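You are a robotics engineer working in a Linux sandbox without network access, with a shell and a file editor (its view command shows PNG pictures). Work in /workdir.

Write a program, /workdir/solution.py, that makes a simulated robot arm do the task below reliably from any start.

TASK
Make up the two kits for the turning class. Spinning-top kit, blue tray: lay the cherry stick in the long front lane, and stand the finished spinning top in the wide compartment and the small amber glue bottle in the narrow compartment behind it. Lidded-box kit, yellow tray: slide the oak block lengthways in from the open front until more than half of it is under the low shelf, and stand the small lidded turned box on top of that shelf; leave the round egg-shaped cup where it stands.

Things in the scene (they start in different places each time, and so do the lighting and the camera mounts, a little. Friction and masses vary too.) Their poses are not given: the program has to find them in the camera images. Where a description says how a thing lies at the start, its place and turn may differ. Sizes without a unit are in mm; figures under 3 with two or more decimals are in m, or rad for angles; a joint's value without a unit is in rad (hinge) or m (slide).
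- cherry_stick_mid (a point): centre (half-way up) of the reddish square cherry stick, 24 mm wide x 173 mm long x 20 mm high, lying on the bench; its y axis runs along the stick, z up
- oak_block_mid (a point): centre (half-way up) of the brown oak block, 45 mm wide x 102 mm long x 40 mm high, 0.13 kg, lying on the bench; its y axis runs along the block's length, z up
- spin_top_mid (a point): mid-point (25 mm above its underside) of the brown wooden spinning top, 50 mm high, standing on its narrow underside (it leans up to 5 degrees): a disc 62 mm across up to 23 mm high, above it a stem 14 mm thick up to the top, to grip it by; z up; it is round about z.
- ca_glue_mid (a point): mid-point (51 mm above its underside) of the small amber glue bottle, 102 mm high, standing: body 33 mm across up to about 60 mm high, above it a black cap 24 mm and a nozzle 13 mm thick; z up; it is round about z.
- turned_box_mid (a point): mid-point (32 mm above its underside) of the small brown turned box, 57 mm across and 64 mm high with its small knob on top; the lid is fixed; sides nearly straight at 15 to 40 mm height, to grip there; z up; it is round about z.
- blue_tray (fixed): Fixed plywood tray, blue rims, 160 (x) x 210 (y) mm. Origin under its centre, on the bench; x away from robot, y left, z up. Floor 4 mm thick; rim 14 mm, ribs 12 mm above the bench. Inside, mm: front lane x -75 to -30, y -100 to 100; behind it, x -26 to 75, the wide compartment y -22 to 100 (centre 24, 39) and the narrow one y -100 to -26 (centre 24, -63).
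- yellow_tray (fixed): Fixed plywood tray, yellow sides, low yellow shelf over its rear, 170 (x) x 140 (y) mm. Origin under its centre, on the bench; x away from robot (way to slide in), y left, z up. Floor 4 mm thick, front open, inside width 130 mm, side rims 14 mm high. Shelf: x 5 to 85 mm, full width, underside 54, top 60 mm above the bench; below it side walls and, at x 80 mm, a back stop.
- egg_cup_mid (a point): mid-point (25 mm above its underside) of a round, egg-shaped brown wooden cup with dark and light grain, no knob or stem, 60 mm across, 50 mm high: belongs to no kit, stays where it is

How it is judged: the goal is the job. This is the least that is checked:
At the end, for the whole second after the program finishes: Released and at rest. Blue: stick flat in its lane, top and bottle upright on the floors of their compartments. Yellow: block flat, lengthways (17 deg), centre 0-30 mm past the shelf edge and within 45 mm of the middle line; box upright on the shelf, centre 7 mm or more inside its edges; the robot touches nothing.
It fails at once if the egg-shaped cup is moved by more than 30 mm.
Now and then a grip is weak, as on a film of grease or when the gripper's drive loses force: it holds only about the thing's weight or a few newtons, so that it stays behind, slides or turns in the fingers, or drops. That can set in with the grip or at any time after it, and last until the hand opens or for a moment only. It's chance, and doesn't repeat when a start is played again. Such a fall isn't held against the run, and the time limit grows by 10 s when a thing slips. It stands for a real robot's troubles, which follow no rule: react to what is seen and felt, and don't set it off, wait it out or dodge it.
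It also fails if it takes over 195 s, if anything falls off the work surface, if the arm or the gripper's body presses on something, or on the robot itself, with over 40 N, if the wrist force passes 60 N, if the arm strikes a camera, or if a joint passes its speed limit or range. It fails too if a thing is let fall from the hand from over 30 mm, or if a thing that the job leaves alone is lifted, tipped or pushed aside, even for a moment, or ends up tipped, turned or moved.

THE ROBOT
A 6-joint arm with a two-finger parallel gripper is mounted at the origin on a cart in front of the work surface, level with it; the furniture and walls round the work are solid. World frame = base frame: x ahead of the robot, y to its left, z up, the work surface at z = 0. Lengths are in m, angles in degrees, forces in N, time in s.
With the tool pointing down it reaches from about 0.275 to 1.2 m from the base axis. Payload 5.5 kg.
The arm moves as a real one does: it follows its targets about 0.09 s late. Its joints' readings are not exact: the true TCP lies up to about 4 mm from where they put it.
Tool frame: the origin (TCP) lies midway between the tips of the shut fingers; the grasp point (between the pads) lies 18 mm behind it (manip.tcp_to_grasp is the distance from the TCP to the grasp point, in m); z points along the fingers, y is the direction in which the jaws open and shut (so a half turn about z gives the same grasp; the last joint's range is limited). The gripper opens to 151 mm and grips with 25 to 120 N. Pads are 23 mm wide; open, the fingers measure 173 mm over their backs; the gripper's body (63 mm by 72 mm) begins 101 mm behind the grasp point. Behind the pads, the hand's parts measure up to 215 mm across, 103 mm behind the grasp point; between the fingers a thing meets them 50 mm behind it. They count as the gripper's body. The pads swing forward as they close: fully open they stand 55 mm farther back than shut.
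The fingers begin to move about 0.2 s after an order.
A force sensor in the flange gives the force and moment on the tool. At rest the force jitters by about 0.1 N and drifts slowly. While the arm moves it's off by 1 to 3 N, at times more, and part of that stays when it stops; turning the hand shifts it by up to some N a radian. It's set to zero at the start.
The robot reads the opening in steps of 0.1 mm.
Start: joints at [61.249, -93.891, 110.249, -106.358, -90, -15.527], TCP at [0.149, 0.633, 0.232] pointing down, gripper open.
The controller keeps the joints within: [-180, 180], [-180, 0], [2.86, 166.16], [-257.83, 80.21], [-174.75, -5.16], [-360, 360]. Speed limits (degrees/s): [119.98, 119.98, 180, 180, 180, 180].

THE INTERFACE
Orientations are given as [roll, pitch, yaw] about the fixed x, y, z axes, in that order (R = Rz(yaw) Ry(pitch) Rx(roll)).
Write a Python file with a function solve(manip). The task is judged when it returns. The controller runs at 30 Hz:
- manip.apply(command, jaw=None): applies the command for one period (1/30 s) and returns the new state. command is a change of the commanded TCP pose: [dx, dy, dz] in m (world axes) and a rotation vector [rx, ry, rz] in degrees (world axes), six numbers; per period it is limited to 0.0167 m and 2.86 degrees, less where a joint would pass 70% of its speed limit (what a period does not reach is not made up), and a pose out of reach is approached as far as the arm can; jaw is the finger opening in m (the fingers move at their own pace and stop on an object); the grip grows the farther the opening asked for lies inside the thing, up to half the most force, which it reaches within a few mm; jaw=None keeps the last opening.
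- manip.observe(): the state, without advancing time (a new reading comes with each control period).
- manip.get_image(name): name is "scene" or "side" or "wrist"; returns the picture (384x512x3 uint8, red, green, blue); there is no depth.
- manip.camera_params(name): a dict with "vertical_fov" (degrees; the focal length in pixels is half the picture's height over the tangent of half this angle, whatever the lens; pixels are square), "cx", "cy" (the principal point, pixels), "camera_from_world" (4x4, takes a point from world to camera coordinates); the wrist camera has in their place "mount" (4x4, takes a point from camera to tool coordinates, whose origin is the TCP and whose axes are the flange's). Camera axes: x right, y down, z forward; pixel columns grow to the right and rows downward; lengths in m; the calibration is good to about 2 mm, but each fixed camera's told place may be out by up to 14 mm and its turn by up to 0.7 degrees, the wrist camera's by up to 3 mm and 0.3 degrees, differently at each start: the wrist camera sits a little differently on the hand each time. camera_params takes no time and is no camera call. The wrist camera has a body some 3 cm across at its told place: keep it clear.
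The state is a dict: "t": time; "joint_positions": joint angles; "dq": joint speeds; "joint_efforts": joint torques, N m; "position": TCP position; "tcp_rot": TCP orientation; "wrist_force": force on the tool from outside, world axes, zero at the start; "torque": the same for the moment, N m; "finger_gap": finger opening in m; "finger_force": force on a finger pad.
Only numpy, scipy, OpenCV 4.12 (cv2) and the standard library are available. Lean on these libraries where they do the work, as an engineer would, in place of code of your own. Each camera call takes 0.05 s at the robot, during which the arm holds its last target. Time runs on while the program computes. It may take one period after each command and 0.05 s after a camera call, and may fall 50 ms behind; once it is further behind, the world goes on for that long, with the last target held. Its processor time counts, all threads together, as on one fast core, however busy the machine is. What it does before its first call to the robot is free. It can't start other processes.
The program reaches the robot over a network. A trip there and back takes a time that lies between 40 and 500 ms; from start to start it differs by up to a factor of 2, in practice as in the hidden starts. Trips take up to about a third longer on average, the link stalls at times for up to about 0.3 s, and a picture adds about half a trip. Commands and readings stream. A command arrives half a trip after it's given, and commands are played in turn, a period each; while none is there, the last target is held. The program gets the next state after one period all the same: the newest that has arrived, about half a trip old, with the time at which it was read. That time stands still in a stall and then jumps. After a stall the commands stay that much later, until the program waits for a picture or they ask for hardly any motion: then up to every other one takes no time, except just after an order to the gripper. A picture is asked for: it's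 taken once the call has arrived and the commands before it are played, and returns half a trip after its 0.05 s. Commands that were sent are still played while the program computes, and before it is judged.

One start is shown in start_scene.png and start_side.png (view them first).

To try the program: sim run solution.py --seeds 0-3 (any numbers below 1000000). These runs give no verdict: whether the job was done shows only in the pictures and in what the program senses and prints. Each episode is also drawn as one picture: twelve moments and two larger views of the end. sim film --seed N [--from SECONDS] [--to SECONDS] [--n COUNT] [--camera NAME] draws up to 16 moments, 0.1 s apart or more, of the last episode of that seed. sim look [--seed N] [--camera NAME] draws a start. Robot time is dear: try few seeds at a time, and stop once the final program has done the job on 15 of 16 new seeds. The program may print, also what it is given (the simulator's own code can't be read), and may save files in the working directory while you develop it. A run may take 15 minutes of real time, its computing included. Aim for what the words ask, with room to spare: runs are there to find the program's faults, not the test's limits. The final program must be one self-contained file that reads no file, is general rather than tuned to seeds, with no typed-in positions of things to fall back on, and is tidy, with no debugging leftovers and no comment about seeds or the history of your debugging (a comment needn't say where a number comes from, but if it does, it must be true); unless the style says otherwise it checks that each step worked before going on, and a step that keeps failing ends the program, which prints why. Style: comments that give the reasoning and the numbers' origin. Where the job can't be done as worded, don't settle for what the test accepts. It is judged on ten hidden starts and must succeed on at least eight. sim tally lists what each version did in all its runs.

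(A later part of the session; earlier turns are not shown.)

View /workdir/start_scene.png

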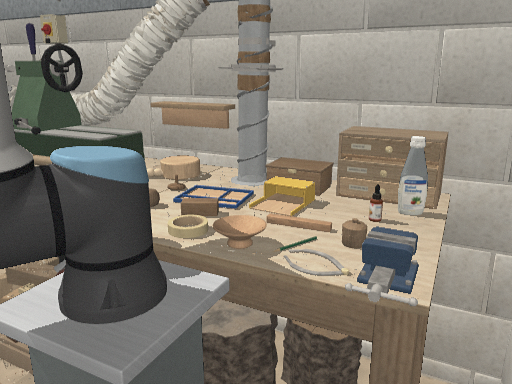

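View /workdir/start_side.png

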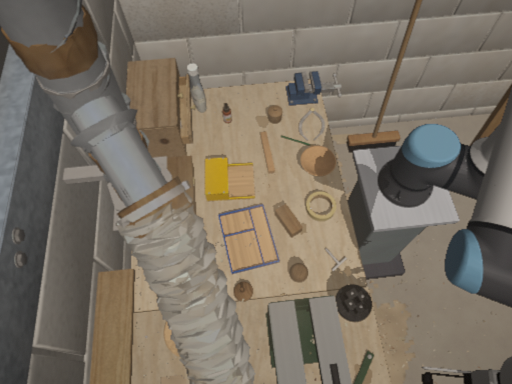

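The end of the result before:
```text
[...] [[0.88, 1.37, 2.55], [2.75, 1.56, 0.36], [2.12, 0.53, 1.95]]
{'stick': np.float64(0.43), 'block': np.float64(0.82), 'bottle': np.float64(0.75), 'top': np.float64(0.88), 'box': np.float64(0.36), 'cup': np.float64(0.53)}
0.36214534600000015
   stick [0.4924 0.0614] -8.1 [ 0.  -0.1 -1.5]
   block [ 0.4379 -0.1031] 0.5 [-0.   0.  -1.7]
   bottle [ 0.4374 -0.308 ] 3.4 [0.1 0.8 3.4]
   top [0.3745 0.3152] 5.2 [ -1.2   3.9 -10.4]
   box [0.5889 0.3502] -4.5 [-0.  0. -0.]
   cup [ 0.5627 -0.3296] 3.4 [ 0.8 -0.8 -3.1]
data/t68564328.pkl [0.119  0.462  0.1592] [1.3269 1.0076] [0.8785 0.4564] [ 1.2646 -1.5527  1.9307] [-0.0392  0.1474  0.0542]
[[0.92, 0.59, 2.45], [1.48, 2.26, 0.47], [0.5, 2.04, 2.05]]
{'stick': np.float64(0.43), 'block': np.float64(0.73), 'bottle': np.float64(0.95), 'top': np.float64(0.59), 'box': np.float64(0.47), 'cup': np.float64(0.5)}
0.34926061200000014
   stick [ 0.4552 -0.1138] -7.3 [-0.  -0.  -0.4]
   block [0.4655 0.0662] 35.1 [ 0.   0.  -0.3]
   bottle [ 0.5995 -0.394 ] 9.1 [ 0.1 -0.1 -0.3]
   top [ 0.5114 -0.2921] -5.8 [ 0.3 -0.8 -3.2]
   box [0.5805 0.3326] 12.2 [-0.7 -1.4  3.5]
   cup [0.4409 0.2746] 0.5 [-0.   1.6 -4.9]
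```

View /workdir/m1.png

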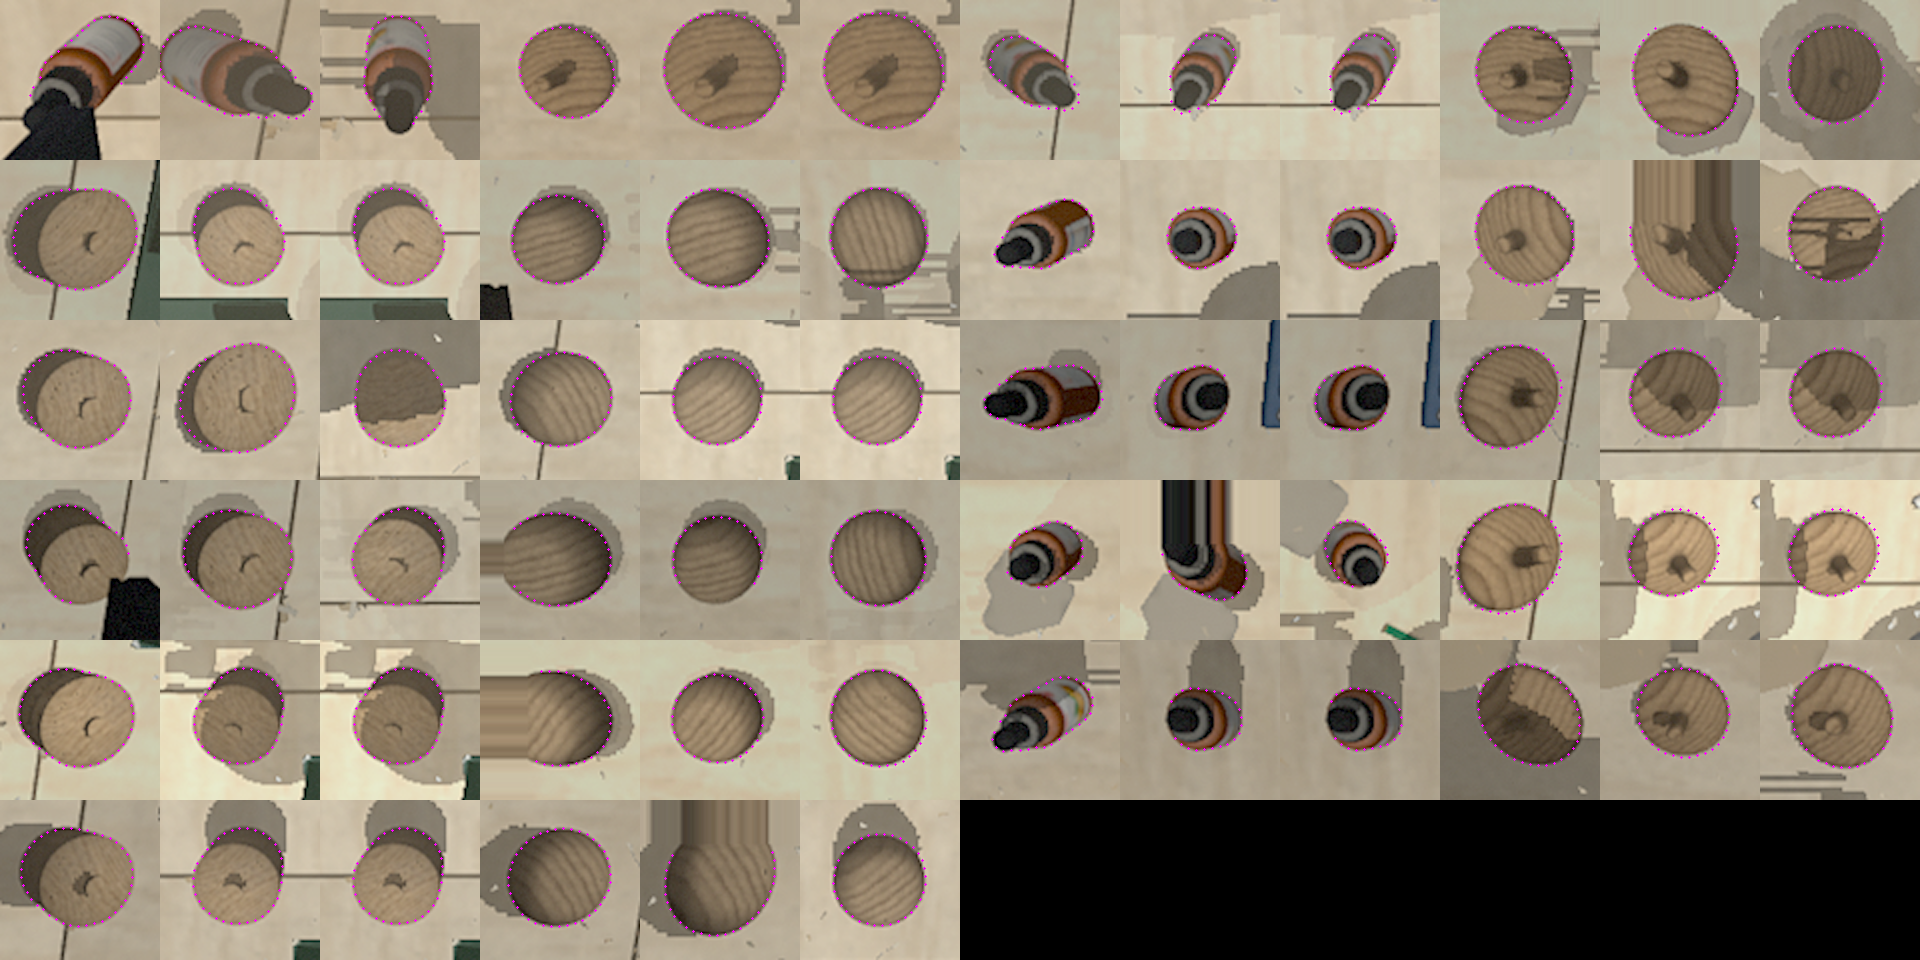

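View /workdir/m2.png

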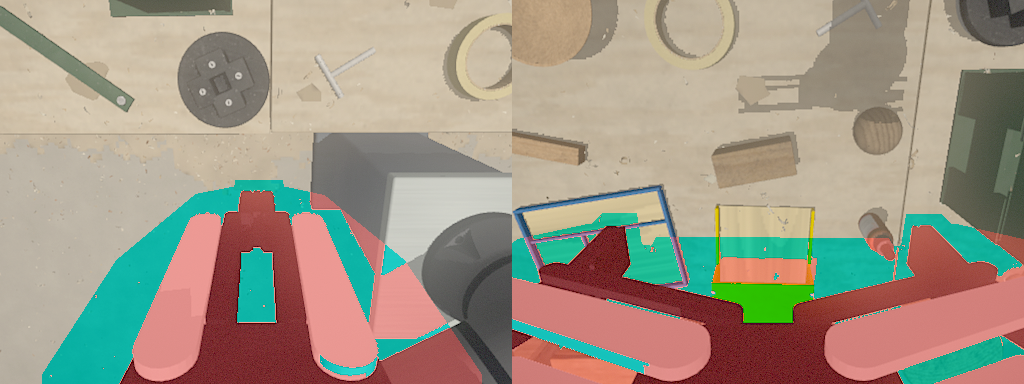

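```bash
cd /workdir; python3 - <<'E'
s=open('dev/vision.py').read()
a=s.index("    knuckle = cuboid"); b=s.index("class View")
s=s[:a]+'''    knuckle = cuboid(-11, 11, g + 2, g + 33, z - 55, z - 42)
    side = [cuboid(-11.5, 11.5, g, g + 11, z - 34, z),
            np.vstack([cuboid(-11, 11, g, g + 13, z - 14, z - 12), knuckle]),
            np.vstack([knuckle, cuboid(-15, 15, g + 12, g + 35, z - 66, z - 50), cuboid(-13, 13, 8, 35, -160, -126)])]
    return side + [part * (1, -1, 1) for part in side] + [cuboid(-15, 15, -36, 36, -165, -131)]


'''+s[b:]
a=s.index("def blobs"); b=s.index("def rectangle")
s=s[:a]+'''def blobs(views, colour, height, min_area, levels=(0.5,), bridge=1):
    """Patches of a level plane over the bench that the views agree show a colour: a list of xy points."""
    points = np.dstack([GRID, np.full(GRID.shape[:2], height)])
    votes, seen = np.zeros((2, *GRID.shape[:2]))
    for view in views:
        uv = view.project(points)[0].astype(np.float32)
        free = cv2.remap(view.free, uv, None, cv2.INTER_NEAREST)
        seen += free
        votes += free * cv2.remap(view.maps[colour], uv, None, cv2.INTER_LINEAR)
    patches = []
    for level in levels:
        mask = cv2.morphologyEx((votes > level * seen).astype(np.uint8), cv2.MORPH_CLOSE, np.ones((bridge, bridge)))
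        count, labels, stats, _ = cv2.connectedComponentsWithStats(mask)
        patches += [GRID[labels == i] for i in range(1, count) if stats[i, cv2.CC_STAT_AREA] * CELL ** 2 >= min_area]
    return patches


'''+s[b:]
s=s.replace("level=0.4,","levels=(0.4,),").replace("level=0.52","levels=(0.65, 0.52, 0.42, 0.33)")
s=s.replace("elif 0.035 < short and long < 0.085:","elif 0.04 < short and long < 0.085 and all(np.hypot(*(centre - c)) > 0.03 for c in rounds):")
open('dev/vision.py','w').write(s)
E
cat > dev/t3.py <<'E'
from t1 import *
from scipy.optimize import minimize
S=[]
for f in sorted(glob.glob('data/[ts]*.pkl')):
    D,cam,V=load(f); tr=find_trays(V); calibrate(cam,tr,V); S.append((V,find_things(V)))
def sc(n):
    return np.mean([fit(n,th[n],V,reaches=(4,4))[1] for V,th in S if n in th])
def top(p):
    r,z,h=p; SHAPES['top'][0]=turned((8,-25),(r-4,z-h-2),(r,z-h/2),(r,z+h/2),(r-5,z+h/2+3),(7,-2)); return sc('top')
r=minimize(top,[30,-14,3],method='Nelder-Mead',options=dict(maxfev=50,initial_simplex=[[30,-14,3],[29,-14,3],[30,-12,3],[30,-14,5]])); print(r.x,r.fun); top(r.x)
for V,th in S:
    T=fit('top',th['top'],V)[0]; print((T-th['top'])[:3,3]*1e3,(fit('top',T,V,ANY[:3])[0]-T)[:3,3]*1e3, fit('top',T,V,ANY[[0,1,3,4]])[0][:3,2])
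E
OMP_NUM_THREADS=1 python3 dev/t3.py; sed -i 's/im\[...,0\]\[v.free==0\]+=80/im[...,0][v.free==0]=200/' dev/t1.py; OMP_NUM_THREADS=1 python3 dev/t1.py >/dev/null
```

View /workdir/m2.png

```text
[[0.67, 1.7, 1.32], [1.98, 0.48, 1.78], [1.54, 1.2, 0.58]]
{'stick': np.float64(0.53), 'block': np.float64(0.77), 'bottle': np.float64(1.3), 'top': np.float64(0.67), 'box': np.float64(0.48), 'cup': np.float64(0.58)}
[[0.63, 2.28, 1.49], [2.24, 0.78, 1.62], [1.99, 1.91, 0.57]]
{'stick': np.float64(0.6), 'block': np.float64(0.74), 'bottle': np.float64(1.38), 'top': np.float64(0.63), 'box': np.float64(0.78), 'cup': np.float64(0.57)}
[[0.53, 2.14, 0.97, 3.12, 2.57], [2.21, 0.4, 1.74, 3.46, 2.93], [1.85, 1.72, 0.43, 3.39, 2.76]]
{'stick': np.float64(0.46), 'block': np.float64(0.67), 'bottle': np.float64(0.74), 'top': np.float64(0.53), 'box': np.float64(0.4), 'cup': np.float64(0.43)}
[[0.73, 2.16, 1.66], [2.02, 0.38, 1.59], [1.74, 1.92, 0.45]]
{'stick': np.float64(0.61), 'block': np.float64(0.73), 'bottle': np.float64(0.7), 'top': np.float64(0.73), 'box': np.float64(0.38), 'cup': np.float64(0.45)}
[[0.85, 1.37, 2.6], [2.33, 1.56, 0.35], [1.91, 0.53, 1.97]]
{'stick': np.float64(0.44), 'block': np.float64(0.83), 'bottle': np.float64(0.73), 'top': np.float64(0.85), 'box': np.float64(0.35), 'cup': np.float64(0.53)}
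[[0.58, 1.01, 2.31, 2.58], [2.26, 1.57, 0.46, 2.97], [2.04, 0.51, 2.15, 2.68]]
{'stick': np.float64(0.44), 'block': np.float64(0.76), 'bottle': np.float64(0.95), 'top': np.float64(0.58), 'box': np.float64(0.46), 'cup': np.float64(0.51)}
[ 30.0757 -16.4328   4.0112] 0.359632423368844
[ 0.8483 -0.9569  0.    ] [-0.0779  0.0995  0.2955] [-0.1033  0.0209  0.9944]
[ 0.2579 -0.8558  0.    ] [-0.0006 -0.0044 -0.0254] [-0.0975  0.0145  0.9951]
[ 0.144  -0.6401  0.    ] [0.023  0.2218 1.3362] [-0.0009 -0.0618  0.9981]
[-0.0055  1.2653  0.    ] [-0.2014  1.0455 -2.8344] [-0.053   0.0431  0.9977]
[-0.5363  1.4513  0.    ] [-0.3721  1.2702 -3.2938] [-0.0347  0.0516  0.9981]
[ 0.2379 -0.7281  0.    ] [-0.0794  0.1344  0.8137] [0.0665 0.0821 0.9944]
```

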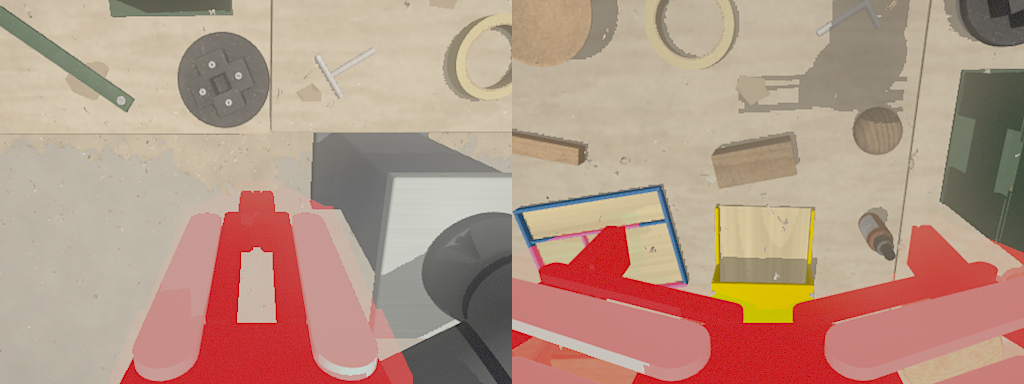

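```bash
cd /workdir; sed -i 's/turned((8, -25), (27, -17), (31, -13), (30, -10), (20, -5), (7, -2))/turned((8, -25), (26, -20.5), (30, -18.5), (30, -14.5), (25, -11.5), (7, -2))/' dev/vision.py; cat > dev/t4.py <<'E'
from t1 import *
D,cam,V=load('data/t68564328.pkl'); tr=find_trays(V); calibrate(cam,tr,V)
X,Y=np.meshgrid(np.arange(.95,.15,-.001),np.arange(.55,-.6,-.001),indexing='ij'); P=np.dstack([X,Y,0*X])
o=np.zeros((*X.shape,3),'u1'); best=np.full(X.shape,9.)
for v in V:
    uv=v.project(P)[0].astype('f'); d=np.linalg.norm(P-v.eye()[:3,3],axis=2); ok=v.sees(uv)&(d<best); best[ok]=d[ok]; o[ok]=cv2.remap(v.im,uv,None,1)[ok]
o=(255*(o/255)**.6).astype('u1')[...,::-1].copy()
for x in np.arange(.2,.95,.1):
    r=int(round((.95-x)*1000)); cv2.line(o,(0,r),(1400,r),(255,255,255),1); cv2.putText(o,'%.1f'%x,(0,r),0,.5,(0,0,255))
for y in np.arange(-.5,.6,.1):
    r=int(round((.55-y)*1000)); cv2.line(o,(r,0),(r,1100),(255,255,255),1); cv2.putText(o,'%.1f'%y,(r,15),0,.5,(0,0,255))
cv2.imwrite('m1.png',o)
E
python3 dev/t4.py
```

View /workdir/m1.png

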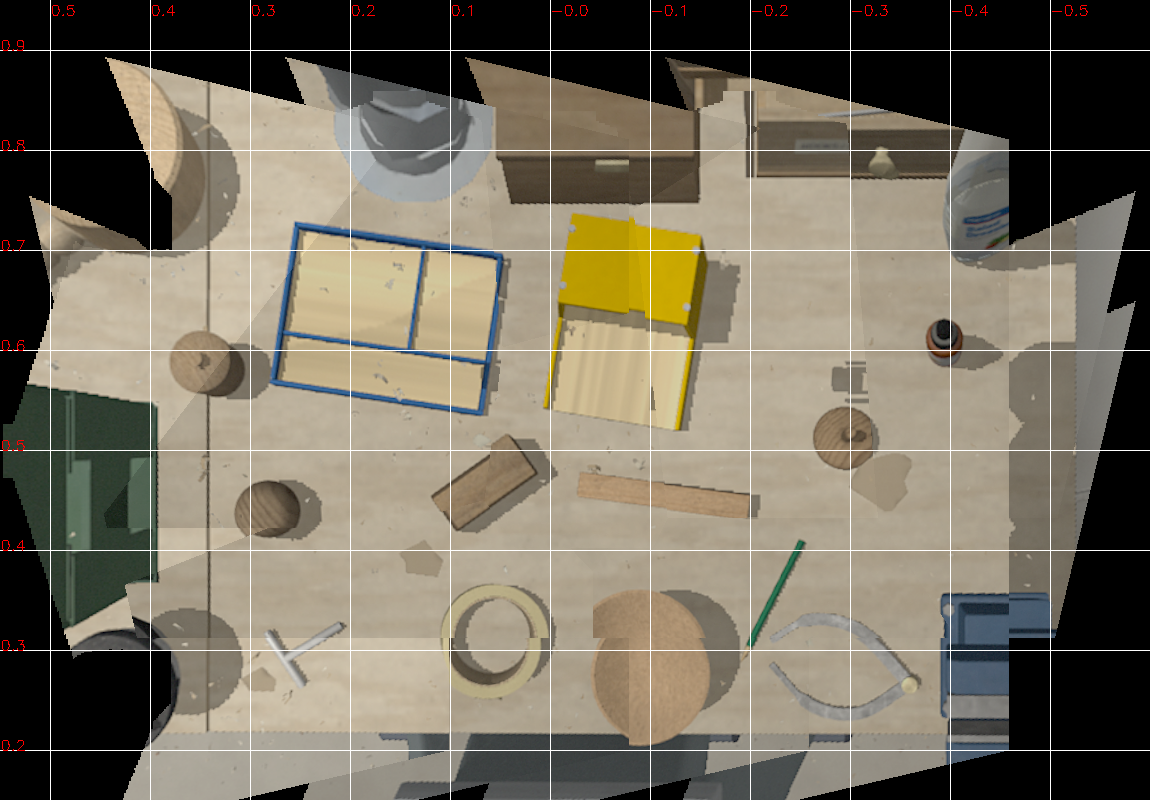

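```bash
cd /workdir; python3 - <<'E'
s=open('dev/vision.py').read()
s=s.replace("    print(errors.round(2).tolist())\n","").replace("    print({k:round(v[1],2) for k,v in found.items()})\n","")
s=s.replace("error < 2.2}","error < GOOD_FIT}").replace("ANY = np.eye(6)\n","ANY = np.eye(6)\nGOOD_FIT = 2.0                      # px; right shapes gave 0.4 to 1.4 in recorded views\n")
head='''"""Make up the two kits for the turning class.

The wrist camera surveys the bench; the known shapes are fitted to colour edges
in its pictures. Each thing is then picked, watched in the hand, lowered until it
is felt to touch, and looked at again. A thing that is lost or misplaced is
searched for and picked up anew. Units are m, degrees, N and s unless marked.
"""
'''
s=head+s+'''

def other_resting_poses(name, patch):
    """Guesses at how a thing that fell could lie on a patch of its colour."""
    centre, _, angle = rectangle(patch)
    if name in LONG:
        return [resting(name, centre, angle - 90, pitch=pitch) for pitch in (0, 90)]
    yaws = range(0, 360, 45) if name != "bottle" else (angle, angle + 180)
    return [resting(name, centre)] + [resting(name, centre, yaw, pitch=90) for yaw in yaws]


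# ---------------------------------------------------------------- clearance

def obstacle(T, x0, x1, y0, y1, height, rounding=0.0):
    """An upright prism: a rectangle in the frame T, widened all round by `rounding`."""
    centre = transform(T, [(x0 + x1) / 2, (y0 + y1) / 2, 0])
    yaw = np.radians(heading(T[:3, 0]))
    return [*centre[:2], np.cos(yaw), np.sin(yaw), (x1 - x0) / 2, (y1 - y0) / 2, rounding, height]


def post(x, y, radius, height):
    return obstacle(np.eye(4), x, x, y, y, height, radius)


# The workshop's furnishings, which are the same at every start; measured in camera
# pictures. They serve only to keep the hand away from them.
FURNITURE = [
    obstacle(np.eye(4), 0.365, 0.545, 0.393, 1.0, 0.205),       # lathe bed
    obstacle(np.eye(4), 0.20, 0.357, -0.51, -0.39, 0.085),      # vice
    obstacle(np.eye(4), 0.755, 0.95, -0.47, -0.195, 0.21),      # drawers
    obstacle(np.eye(4), 0.745, 0.90, -0.15, 0.045, 0.09),       # chest
    obstacle(pose((0.355, -0.227, 0), -27), -0.065, 0.065, 0, 0, 0.008, 0.005),     # pencil
    post(0.82, 0.135, 0.058, 1.0),          # duct
    post(0.715, -0.433, 0.04, 0.225),       # tall bottle
    post(0.78, 0.42, 0.07, 0.065),          # bowl blank
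    post(0.275, 0.41, 0.058, 0.065),        # chuck
    post(0.31, 0.055, 0.056, 0.026),        # tape
    post(0.297, -0.10, 0.062, 0.052),       # bowl
]


def footprint(name, T):
    """Obstacles that enclose a tray or a loose thing."""
    if name.endswith("tray"):
        return [obstacle(T, p[:, 0].min(), p[:, 0].max(), p[:, 1].min(), p[:, 1].max(), p[:, 2].max())
                for p in SHAPES[name]]
    points = transform(T, np.vstack(SHAPES[name]))
    centre, (short, long), angle = rectangle(points[:, :2])
    rounding = 0 if name in LONG or T[2, 2] < 0.9 else short / 2
    a, b = long / 2 - rounding, short / 2 - rounding
    return [obstacle(pose((*centre, 0), angle), -a, a, -b, b, points[:, 2].max(), rounding)]


def gaps(points, obstacles):
    """For every point and obstacle: the level distance, and the height above its top."""
    x, y, cos, sin, a, b, rounding, height = obstacles.T
    dx, dy = points[:, :1] - x, points[:, 1:2] - y
    u, v = abs(dx * cos + dy * sin) - a, abs(dy * cos - dx * sin) - b
    level = np.hypot(np.maximum(u, 0), np.maximum(v, 0)) + np.minimum(np.maximum(u, v), 0) - rounding
    return level, points[:, 2:] - height


def clearance(points, obstacles):
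    """Room round a set of points. Heights are known better than places, so they count threefold."""
    level, above = gaps(points, obstacles)
    return min(np.maximum(level, 3 * above).min(), 6 * points[:, 2].min())


def ring(x, z, radius):
    return turned((radius, z))[::2] + (x * MM, 0, 0)


# The gripper's body, the camera and the arm's wrist, in the tool frame.
HAND_BODY = np.vstack([cuboid(-36, 36, -36, 36, -160, -119), cuboid(-36, 36, -36, 36, -230, -195),
                       ring(91, -223, 25), ring(91, -200, 15), ring(0, -260, 48), ring(0, -340, 60)])


def hand_points(gap):
    g, z = gap / 2 / MM, -pad_setback(gap) / MM
    tip = np.vstack([cuboid(-x, x, g + y, g + 11 - y, z, z) for x in (4, 11.5) for y in (0, 3.7)])
    return np.unique(np.vstack([*hand_parts(gap), tip, tip * (1, -1, 1), HAND_BODY]), axis=0)


# ---------------------------------------------------------------- arm

def tool_pose(where):
    """Tool pose from (x, y, z, yaw, tilt). Tilt turns about the jaw axis; 0 points straight down."""
    return pose(where[:3], where[3], where[4], 180)


class Lost(Exception):
    """The thing is not where it was believed to be."""


class Arm:
    PERIOD = 1 / 30
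    OPEN = 0.151

    def __init__(self, manip):
        self.manip = manip
        self.camera = Camera(manip.camera_params("wrist"))
        self.state = manip.observe()
        self.jaw = self.OPEN
        self.z_error = 0.0      # read minus true TCP height; found by touch
        self.where = self.measured()
        self.holding = None     # finger gap at which a thing is held

    def read_pose(self):
        roll, pitch, yaw = self.state["tcp_rot"]
        return pose(self.state["position"], yaw, pitch, roll)

    def measured(self, near_yaw=0.0):
        T = self.read_pose()
        yaw = near_yaw + wrap(heading(T[:3, 1]) + 90 - near_yaw)
        tilt = -np.degrees(np.arcsin(T[2, 0]))
        return np.array([*(T[:3, 3] - self.z_error * UP), yaw, tilt])

    def force(self):
        return np.array(self.state["wrist_force"])

    def gap(self):
        return self.state["finger_gap"]

    def step(self, where=None):
        where = self.where if where is None else where
        turn = Rotation.from_matrix(tool_pose(where)[:3, :3] @ tool_pose(self.where)[:3, :3].T)
        self.state = self.manip.apply([*(where[:3] - self.where[:3]), *turn.as_rotvec(degrees=True)], self.jaw)
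        self.where = np.array(where, float)

    def wait(self, done, timeout):
        end = self.state["t"] + timeout
        while not done():
            if self.state["t"] > end:
                return False
            self.step()
        return True

    def settle(self):
        def arrived():
            error = self.measured(self.where[3]) - self.where
            return np.linalg.norm(error[:3]) < 0.3 * MM and abs(error[3:]).max() < 0.1

        if not self.wait(arrived, 2.0):
            # The controller does not make up motion that it clipped: go on from where the arm is.
            self.where = self.measured(self.where[3])

    def slipped_out(self):
        return self.holding is not None and self.gap() < self.holding - 2 * MM

    def move(self, goal, speed=0.35, max_force=25.0):
        """Straight move with smooth ends. Peak rates (80 degrees/s in yaw) stay under the controller's caps."""
        start, change = self.where, np.array(goal, float) - self.where
        distance, turn = np.linalg.norm(change[:3]), np.hypot(*change[3:])
        swing = abs(change[3] - (heading(goal) - heading(start)))       # what the last joint has to do
        cruise = max(distance / speed, turn / 80, abs(change[4]) / 50, swing / 110)
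        ramp = min(0.35, 0.12 + 2 * distance + turn / 100)
        count = int(np.ceil((max(cruise, ramp) + ramp) / self.PERIOD))
        t = (np.arange(count) + 0.5) * self.PERIOD
        rate = np.sin(np.pi / 2 * np.minimum(np.minimum(t, t[::-1]) / ramp, 1)) ** 2
        rest = self.force()
        for share in np.cumsum(rate) / rate.sum():
            self.step(start + share * change)
            if self.slipped_out():
                self.settle()
                raise Lost("it left the fingers")
            if np.linalg.norm(self.force() - rest) > max_force:
                # Go back to where the arm was a little before it met the resistance.
                back = self.measured(self.where[3]) - change * min(share, 3 * MM / max(distance, MM))
                for point in np.linspace(self.where, back, 5)[1:]:
                    self.step(point)
                self.settle()
                raise Lost("the hand met resistance")

    def move_z(self, z, **options):
        self.move([*self.where[:2], z, *self.where[3:]], **options)

    def touch_down(self, lowest_z):
        """Sink until something is felt; False if nothing is, down to lowest_z.

        Against the bench the arm measured 55 N/mm, and readings come late. So the
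        target never leads the last reading by over 0.5 mm, which bounds the force
        to about 30 N whatever the link does.
        """
        self.settle()
        rest, end = self.force()[2], self.state["t"] + 25
        while self.force()[2] - rest < 4:
            z = self.measured()[2]
            if z < lowest_z or self.state["t"] > end:
                return False
            next_z = np.clip(z - 0.5 * MM, self.where[2] - 0.2 * MM, self.where[2])
            self.step(np.array([*self.where[:2], next_z, *self.where[3:]]))
        self.step(np.array([*self.where[:2], self.measured()[2], *self.where[3:]]))
        return True

    def set_jaw(self, opening, rate=None):
        """Order an opening, gently if a rate in m per period is given."""
        while rate and abs(opening - self.jaw) > rate:
            self.jaw += np.copysign(rate, opening - self.jaw)
            self.step()
        self.jaw = opening

    def wait_jaw(self):
        if not self.wait(lambda: abs(self.gap() - self.jaw) < 1.5 * MM, 3.0):
            raise Failure("the fingers do not reach the opening asked for")

    def grip(self, width):
        """Close on a thing; the order ends just inside it, so a lost thing shows as a smaller gap."""
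        self.set_jaw(width - 7 * MM, rate=2 * MM)
        self.wait(lambda: self.state["finger_force"] > 15 or self.gap() < self.jaw + 0.5 * MM, 1.5)
        self.wait(lambda: False, 0.2)
        if self.state["finger_force"] < 15 or abs(self.gap() - width) > 6 * MM:
            raise Lost(f"no firm grip: gap {self.gap() / MM:.1f} mm, {self.state['finger_force']:.0f} N")
        self.holding = self.gap()

    def release(self, opening):
        self.holding = None
        self.set_jaw(opening, rate=3 * MM)
        self.wait_jaw()

    def look(self):
        self.settle()
        image = self.manip.get_image("wrist")
        self.state = self.manip.observe()
        return View(self.camera, image, self.read_pose(), self.gap())


# ---------------------------------------------------------------- the job

LONG = ("stick", "block")
TRAVEL = 0.18       # TCP height of the empty hand: the box on its shelf, the tallest thing, ends at 0.124
FLOOR, SHELF_TOP = 0.004, 0.060

# Survey poses (x, y, z, yaw): overlapping views of the bench from two hand yaws. At yaw -180
# the camera is on the robot's side of the hand, away from the duct and the drawers.
SURVEY = [(0.50, 0.26, 0.26, -90), (0.50, 0.08, 0.26, -90), (0.50, -0.10, 0.26, -90), (0.50, -0.30, 0.26, -90),
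          (0.47, -0.20, 0.25, -180), (0.58, -0.20, 0.25, -180), (0.56, -0.02, 0.25, -180),
          (0.58, 0.17, 0.25, -180), (0.47, 0.20, 0.25, -180)]

# Where each thing is set down: tray, centre in it, height of the surface. The block goes on the
# open front of its tray, its nose 12 mm short of the shelf, and is slid in from there.
PLACES = {"stick": ("blue tray", (-0.0525, 0.0), FLOOR),
          "block": ("yellow tray", (-0.058, 0.0), FLOOR),
          "top": ("blue tray", (0.024, 0.039), FLOOR),
          "bottle": ("blue tray", (0.024, -0.063), FLOOR),
          "box": ("yellow tray", (0.043, 0.0), SHELF_TOP)}
BLOCK_HOME = 0.019      # centre 14 mm past the shelf edge, nose 10 mm short of the back stop

# Width between the pads, and how far below the thing's mid-point the finger tips go. The lane
# is narrower than stick plus fingers, so those tips stay 11 mm up: just over the rim. The top
# is held by its stem, the bottle by its body with the nozzle clear of the palm.
GRIPS = {"stick": (0.024, -0.001), "block": (0.045, 0.004), "top": (0.012, -0.002),
         "bottle": (0.033, 0.011), "box": (0.057, 0.016)}


def axis(name, T):
    return T[:3, 1] if name in LONG else T[:3, 2]


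class Job:
    def __init__(self, manip):
        self.arm = Arm(manip)
        self.trays, self.things = {}, {}

    def note(self, text):
        print(f"{self.arm.state['t']:6.1f} s  {text}")

    def obstacles(self, but):
        known = {**self.trays, **self.things}
        return np.array(FURNITURE + [o for name in known if name != but for o in footprint(name, known[name])])

    def travel(self, x, y, yaw, z=TRAVEL, tilt=0.0, jaw=None):
        """Bring the empty hand over a place, passing above everything on the bench."""
        if self.arm.where[2] < TRAVEL - MM:
            self.arm.move_z(TRAVEL)
        if jaw is not None:
            self.arm.set_jaw(jaw)
        self.arm.move([x, y, z, yaw, tilt], speed=0.45)
        self.arm.wait_jaw()

    # -- seeing

    def survey(self, stops):
        views = []
        for x, y, z, yaw in stops:
            self.travel(x, y, yaw, z, jaw=Arm.OPEN)
            views.append(self.arm.look())
        return views

    def first_look(self):
        self.arm.move([0.22, 0.36, 0.28, 10, 0], speed=0.45)        # round the end of the lathe
        views = self.survey(SURVEY)
        self.trays = find_trays(views)
        calibrate(self.arm.camera, self.trays, views)
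        self.things = find_things(views)
        missing = [name for name in (*PLACES, "cup") if name not in self.things]
        if missing:
            raise Failure("not found: " + ", ".join(missing))

    def hidden_by(self, name):
        return [transform(self.trays["yellow tray"], SHELF)] if name == "block" else []

    def recheck(self, name, view):
        """Update a thing's pose from a view; it must look as expected and lie near where expected."""
        T, error = fit(name, self.things[name], [view], hidden_by=self.hidden_by(name))
        shift = np.linalg.norm((T - self.things[name])[:3, 3])
        self.note(f"DBG recheck {name} err {error:.2f} shift {shift / MM:.1f}")
        if error > GOOD_FIT or shift > 0.02:
            raise Lost("it is not seen where it should be")
        self.things[name] = T

    def search(self, name):
        raise Failure("search")

    def in_tray(self, name):
        return np.linalg.inv(self.trays[PLACES[name][0]]) @ self.things[name]

    def is_home(self, name):
        T = self.in_tray(name)
        x, y = T[:2, 3] / MM
        level = abs(axis(name, T)[2]) < 0.07 if name in LONG else T[2, 2] > 0.97
        if not level or abs(lowest(name, T) - PLACES[name][2]) > 5 * MM:
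            return False
        if name == "block":
            return 10 < x < 32 and abs(y) < 35 and abs(T[0, 1]) > np.cos(np.radians(11))
        if name == "box":
            return 25 < x < 65 and abs(y) < 50
        # The whole thing lies between the rims and ribs, give or take 2 mm of measuring error.
        low, high = {"stick": ((-75, -100), (-30, 100)), "top": ((-26, -22), (75, 100)),
                     "bottle": ((-26, -100), (75, -26))}[name]
        points = transform(T, np.vstack(SHAPES[name]))[:, :2] / MM
        return (points > np.subtract(low, 2)).all() and (points < np.add(high, 2)).all()

    # -- planning

    def room(self, where, points, obstacles):
        return clearance(transform(tool_pose(where), points), obstacles)

    def plan_grasp(self, name):
        """The grasp with most room round the hand: (where, width, opening)."""
        T, obstacles = self.things[name], self.obstacles(name)
        width, depth = GRIPS[name]
        along = axis(name, T)
        if name in LONG:
            across = heading(along)
            options = [(yaw, 0, shift) for yaw in across + np.arange(-540, 361, 180) if -250 <= yaw <= -20
                       for shift in (0, -0.012, 0.012)]
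        else:
            options = [(yaw, tilt, 0) for yaw in range(-240, -29, 15) for tilt in (0, 12)]
        best = (-np.inf,)
        for opening in (width + 0.026, width + 0.016):
            points = np.vstack([hand_points(opening), hand_points(width)])
            for yaw, tilt, shift in options:
                down = tool_pose([0, 0, 0, yaw, tilt])[:3, 2]
                contact = T[:3, 3] + shift * along - (depth - 0.008) * UP
                where = np.array([*(contact + (0.008 + pad_setback(width)) * down), yaw, tilt])
                room = self.room(where, points, obstacles)
                score = (min(room, 0.025) - abs(tilt) * 0.0006 - abs(shift) / 3 + opening / 2
                         - abs(yaw - self.arm.where[3]) * 2e-5)
                if room > 2 * MM and score > best[0]:
                    best = (score, where, width, opening, room)
        if len(best) == 1:
            raise Failure(f"no room for the hand at the {name}")
        self.note(f"DBG grasp {name} {best[1].round(3)} room {best[4]:.3f} open {best[3]:.3f}")
        return best[1:4]

    def plan_place(self, name, held, opening):
        """Where the tool must be to set the held thing level on its place."""
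        tray, spot, surface = PLACES[name]
        tray, obstacles = self.trays[tray], self.obstacles(name)
        x, _, z = axis(name, held)
        if name in LONG:
            tilt = np.degrees(np.arctan(-z / x))
            lengthways = heading(tray[:3, 1 if name == "stick" else 0])
            yaws = [yaw for yaw in lengthways + np.arange(-540, 361, 180) if -290 <= yaw <= 20]
        else:
            tilt = np.degrees(np.arctan2(-x, -z))
            yaws = self.arm.where[3] + np.arange(-180, 181, 15)
            yaws = yaws[(yaws > -280) & (yaws < -20)]
        points, best = hand_points(opening), (-np.inf,)
        for yaw in yaws:
            thing = tool_pose([0, 0, 0, yaw, tilt]) @ held
            xy = transform(tray, [*spot, 0])[:2] - thing[:2, 3]
            where = np.array([*xy, surface - lowest(name, thing), yaw, tilt])
            body = self.room(where, points[points[:, 2] < -0.035], obstacles)
            score = min(body, 0.03) - abs(yaw - self.arm.where[3]) * 3e-5
            if score > best[0]:
                best = (score, where, body)
        self.note(f"DBG place {name} {best[1].round(3)} room {best[2]:.3f}")
        return best[1]

    def plan_carry(self, name, held, goal):
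        """Way points that keep the thing 25 mm over whatever it passes, and otherwise low."""
        start, obstacles = self.arm.where, self.obstacles(name)
        body = np.vstack(SHAPES[name])
        body = np.vstack([body * (1, k, 1) for k in (1, 0.6, 0.2)]) if name in LONG else body[::3]
        points = np.vstack([hand_points(self.arm.gap()), transform(held, body)])
        middle = (start + goal) / 2
        best = (np.inf,)
        for vias in ([], [np.r_[0.47, middle[1:]]], [np.r_[0.47, goal[1:]]], [np.r_[0.55, middle[1:]]]):
            route = [start, *vias, goal]
            height, length = max(start[2], goal[2]) + 0.025, 0.0
            for a, b in zip(route, route[1:]):
                length += np.hypot(*(b - a)[:2]) + 0.1
                count = int(np.hypot(*(b - a)[:2]) / 0.02 + abs(b[3] - a[3]) / 12) + 2
                swept = np.vstack([transform(tool_pose([*w[:2], 0, *w[3:]]), points)
                                   for w in np.linspace(a, b, count)])
                level, above = gaps(swept, obstacles)
                height = max(height, np.max(0.025 - above, initial=0, where=level < 0.012))
            if 6 * height + length < best[0]:
                best = (6 * height + length, height, route[1:])
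        if best[1] > 0.35:
            raise Failure(f"no clear way for the {name}")
        self.note(f"DBG carry z {best[1]:.3f} via {len(best[2]) - 1}")
        return [np.r_[w[:2], best[1], w[3:]] for w in [start, *best[2]]]

    # -- handling

    def feel_height(self, name):
        """Touch a lying thing's top with shut fingers: the read TCP height may be 4 mm off."""
        arm = self.arm
        top = 2 * self.things[name][2, 3]
        arm.set_jaw(0.0)
        arm.move_z(top + 0.006)
        arm.wait_jaw()
        if not arm.touch_down(top - 0.007):
            raise Lost("its top was not felt")
        arm.z_error += arm.where[2] - top
        arm.where[2] = top
        self.note(f"DBG z_error {arm.z_error / MM:.1f}")
        arm.move_z(top + 0.006)

    def in_hand(self, name, held):
        """The thing's pose in the tool frame as the camera sees it; pads let it slide and pivot only."""
        view = self.arm.look()
        R, none = view.tool[:3, :3], np.zeros(3)
        freedoms = np.array([np.r_[R[:, 0], none], np.r_[R[:, 2], none], np.r_[none, R[:, 1]]])
        T, error = fit(name, view.tool @ held, [view], freedoms)
        seen = np.linalg.inv(view.tool) @ T
        d = seen[:3, 3] - held[:3, 3]
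        self.note(f"DBG in hand err {error:.2f} d {(d / MM).round(1)} rot "
                  f"{Rotation.from_matrix(seen[:3, :3] @ held[:3, :3].T).as_rotvec(degrees=True)[1]:.1f} "
                  f"gap {self.arm.gap() / MM:.1f} F {self.arm.state['finger_force']:.1f}")
        return seen

    def transfer(self, name, first):
        """Pick a thing up, set it down on its place, and look at it there."""
        arm = self.arm
        where, width, opening = self.plan_grasp(name)
        self.travel(where[0], where[1], where[3], jaw=opening)
        self.recheck(name, arm.look())
        where, width, opening = self.plan_grasp(name)
        arm.set_jaw(opening)
        arm.move(np.r_[where[:2], TRAVEL, where[3:]])
        if first:
            self.feel_height(name)
            arm.set_jaw(opening)
        arm.wait_jaw()
        arm.move(where, speed=0.22)
        arm.settle()
        arm.grip(width)
        held = np.linalg.inv(tool_pose(where)) @ self.things[name]
        self.in_hand(name, held)
        goal = self.plan_place(name, held, opening)
        route = self.plan_carry(name, held, goal)
        arm.move(route[0], speed=0.15)
        self.in_hand(name, held)
        for point in route[1:]:
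            arm.move(point, speed=0.25)
        self.in_hand(name, held)
        arm.move_z(goal[2] + 0.004, speed=0.12)
        felt = arm.touch_down(goal[2] - 0.006)
        self.note(f"DBG touch {felt} dz {(arm.where[2] - goal[2]) / MM:.1f} F {arm.force().round(1)}")
        arm.release(width + 0.018)
        self.things[name] = tool_pose(goal) @ held
        arm.move_z(TRAVEL)
        self.recheck(name, arm.look())

    def slide_block(self):
        """Push the block's tail with the fingers a little apart: two points keep it straight."""
        arm, tray, T = self.arm, self.trays["yellow tray"], self.in_tray("block")
        yaw = heading(tray[:3, 0]) - 180
        tail = 0.051 + 0.0115       # from the block's centre to the TCP when the pads' edges touch it
        start = transform(tray, [T[0, 3] - tail - 0.012, T[1, 3], 0.016])
        end = transform(tray, [BLOCK_HOME - tail, T[1, 3], 0.016])
        self.travel(start[0], start[1], yaw, jaw=0.016)
        arm.move([*start, yaw, 0], speed=0.25)
        arm.settle()
        arm.move([*end, yaw, 0], speed=0.05, max_force=8)
        self.things["block"] = resting("block", transform(tray, [BLOCK_HOME, T[1, 3], 0]), yaw + 90, FLOOR)
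        arm.move([*(end - 0.008 * tray[:3, 0]), yaw, 0], speed=0.1)
        arm.move_z(TRAVEL)
        self.recheck("block", arm.look())

    def run(self):
        self.first_look()
        for name in PLACES:
            self.transfer(name, name == "stick")
            if name == "block":
                self.slide_block()
            self.note(f"{name} home {self.is_home(name)} {(self.in_tray(name)[:3, 3] / MM).round(1)} {heading(self.in_tray(name)[:3, 1]):.1f}")


def solve(manip):
    try:
        Job(manip).run()
    except (Failure, Lost) as reason:
        print("stopped:", reason)
'''
open('solution.py','w').write(s)
E
cat > dev/rec.py <<'E'
import pickle, numpy as np, traceback, os
SRC=open('/workdir/solution.py').read()
class Proxy:
    def __init__(s,m): s.m=m; s.log=[]; s.ims=[]; s.tcp_to_grasp=m.tcp_to_grasp; s.hook=None
    def apply(s,c,jaw=None):
        if s.hook: c,jaw=s.hook(c,jaw)
        st=s.m.apply(c,jaw); s.log.append((list(c),jaw,st)); return st
    def observe(s): return s.m.observe()
    def camera_params(s,n): return s.m.camera_params(n)
    def get_image(s,n):
        im=s.m.get_image(n); s.ims.append((im,s.m.observe())); return im
G={}; exec(compile(SRC,'solution.py','exec'),G)
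def solve(m,patch=None):
    np.set_printoptions(suppress=True)
    p=Proxy(m)
    if patch: patch(G,p)
    try: G['solve'](p)
    except Exception: print(traceback.format_exc())
    finally:
        fn='/workdir/data/r%d.pkl'%(int(p.ims[0][0].sum())%100000)
        pickle.dump(dict(par={'wrist':m.camera_params('wrist')},views=p.ims,log=p.log),open(fn,'wb')); print(fn)
E
sim run dev/rec.py --seeds 1
```

```text
seed 1: stopped at 23.61 s: the force at the wrist passed 60 N (23.61 s, 0.42 s of it while the program computed)
  peaks (forces smoothed over 0.04 s; joint_speed as a share of its limit): {'wrist_N': 61.57, 'joint_speed': 0.61}
  printed:
      13.0 s  DBG grasp stick [   0.456   -0.183    0.01  -101.818    0.   ] room 0.051 open 0.050
      15.3 s  DBG recheck stick err 0.18 shift 1.0
      15.3 s  DBG grasp stick [   0.457   -0.182    0.01  -101.767    0.   ] room 0.050 open 0.050
      18.4 s  DBG z_error 2.2
      23.1 s  DBG in hand err 0.97 d [-1.4  0.   4.1] rot -4.5 gap 19.8 F 59.4
      23.1 s  DBG place stick [  0.562  -0.099   0.014 -80.738  -0.   ] room 0.114
      23.1 s  DBG carry z 0.049 via 0
seed 1 drawn, picture: /workdir/pics/film_12_1.png
1 run
```

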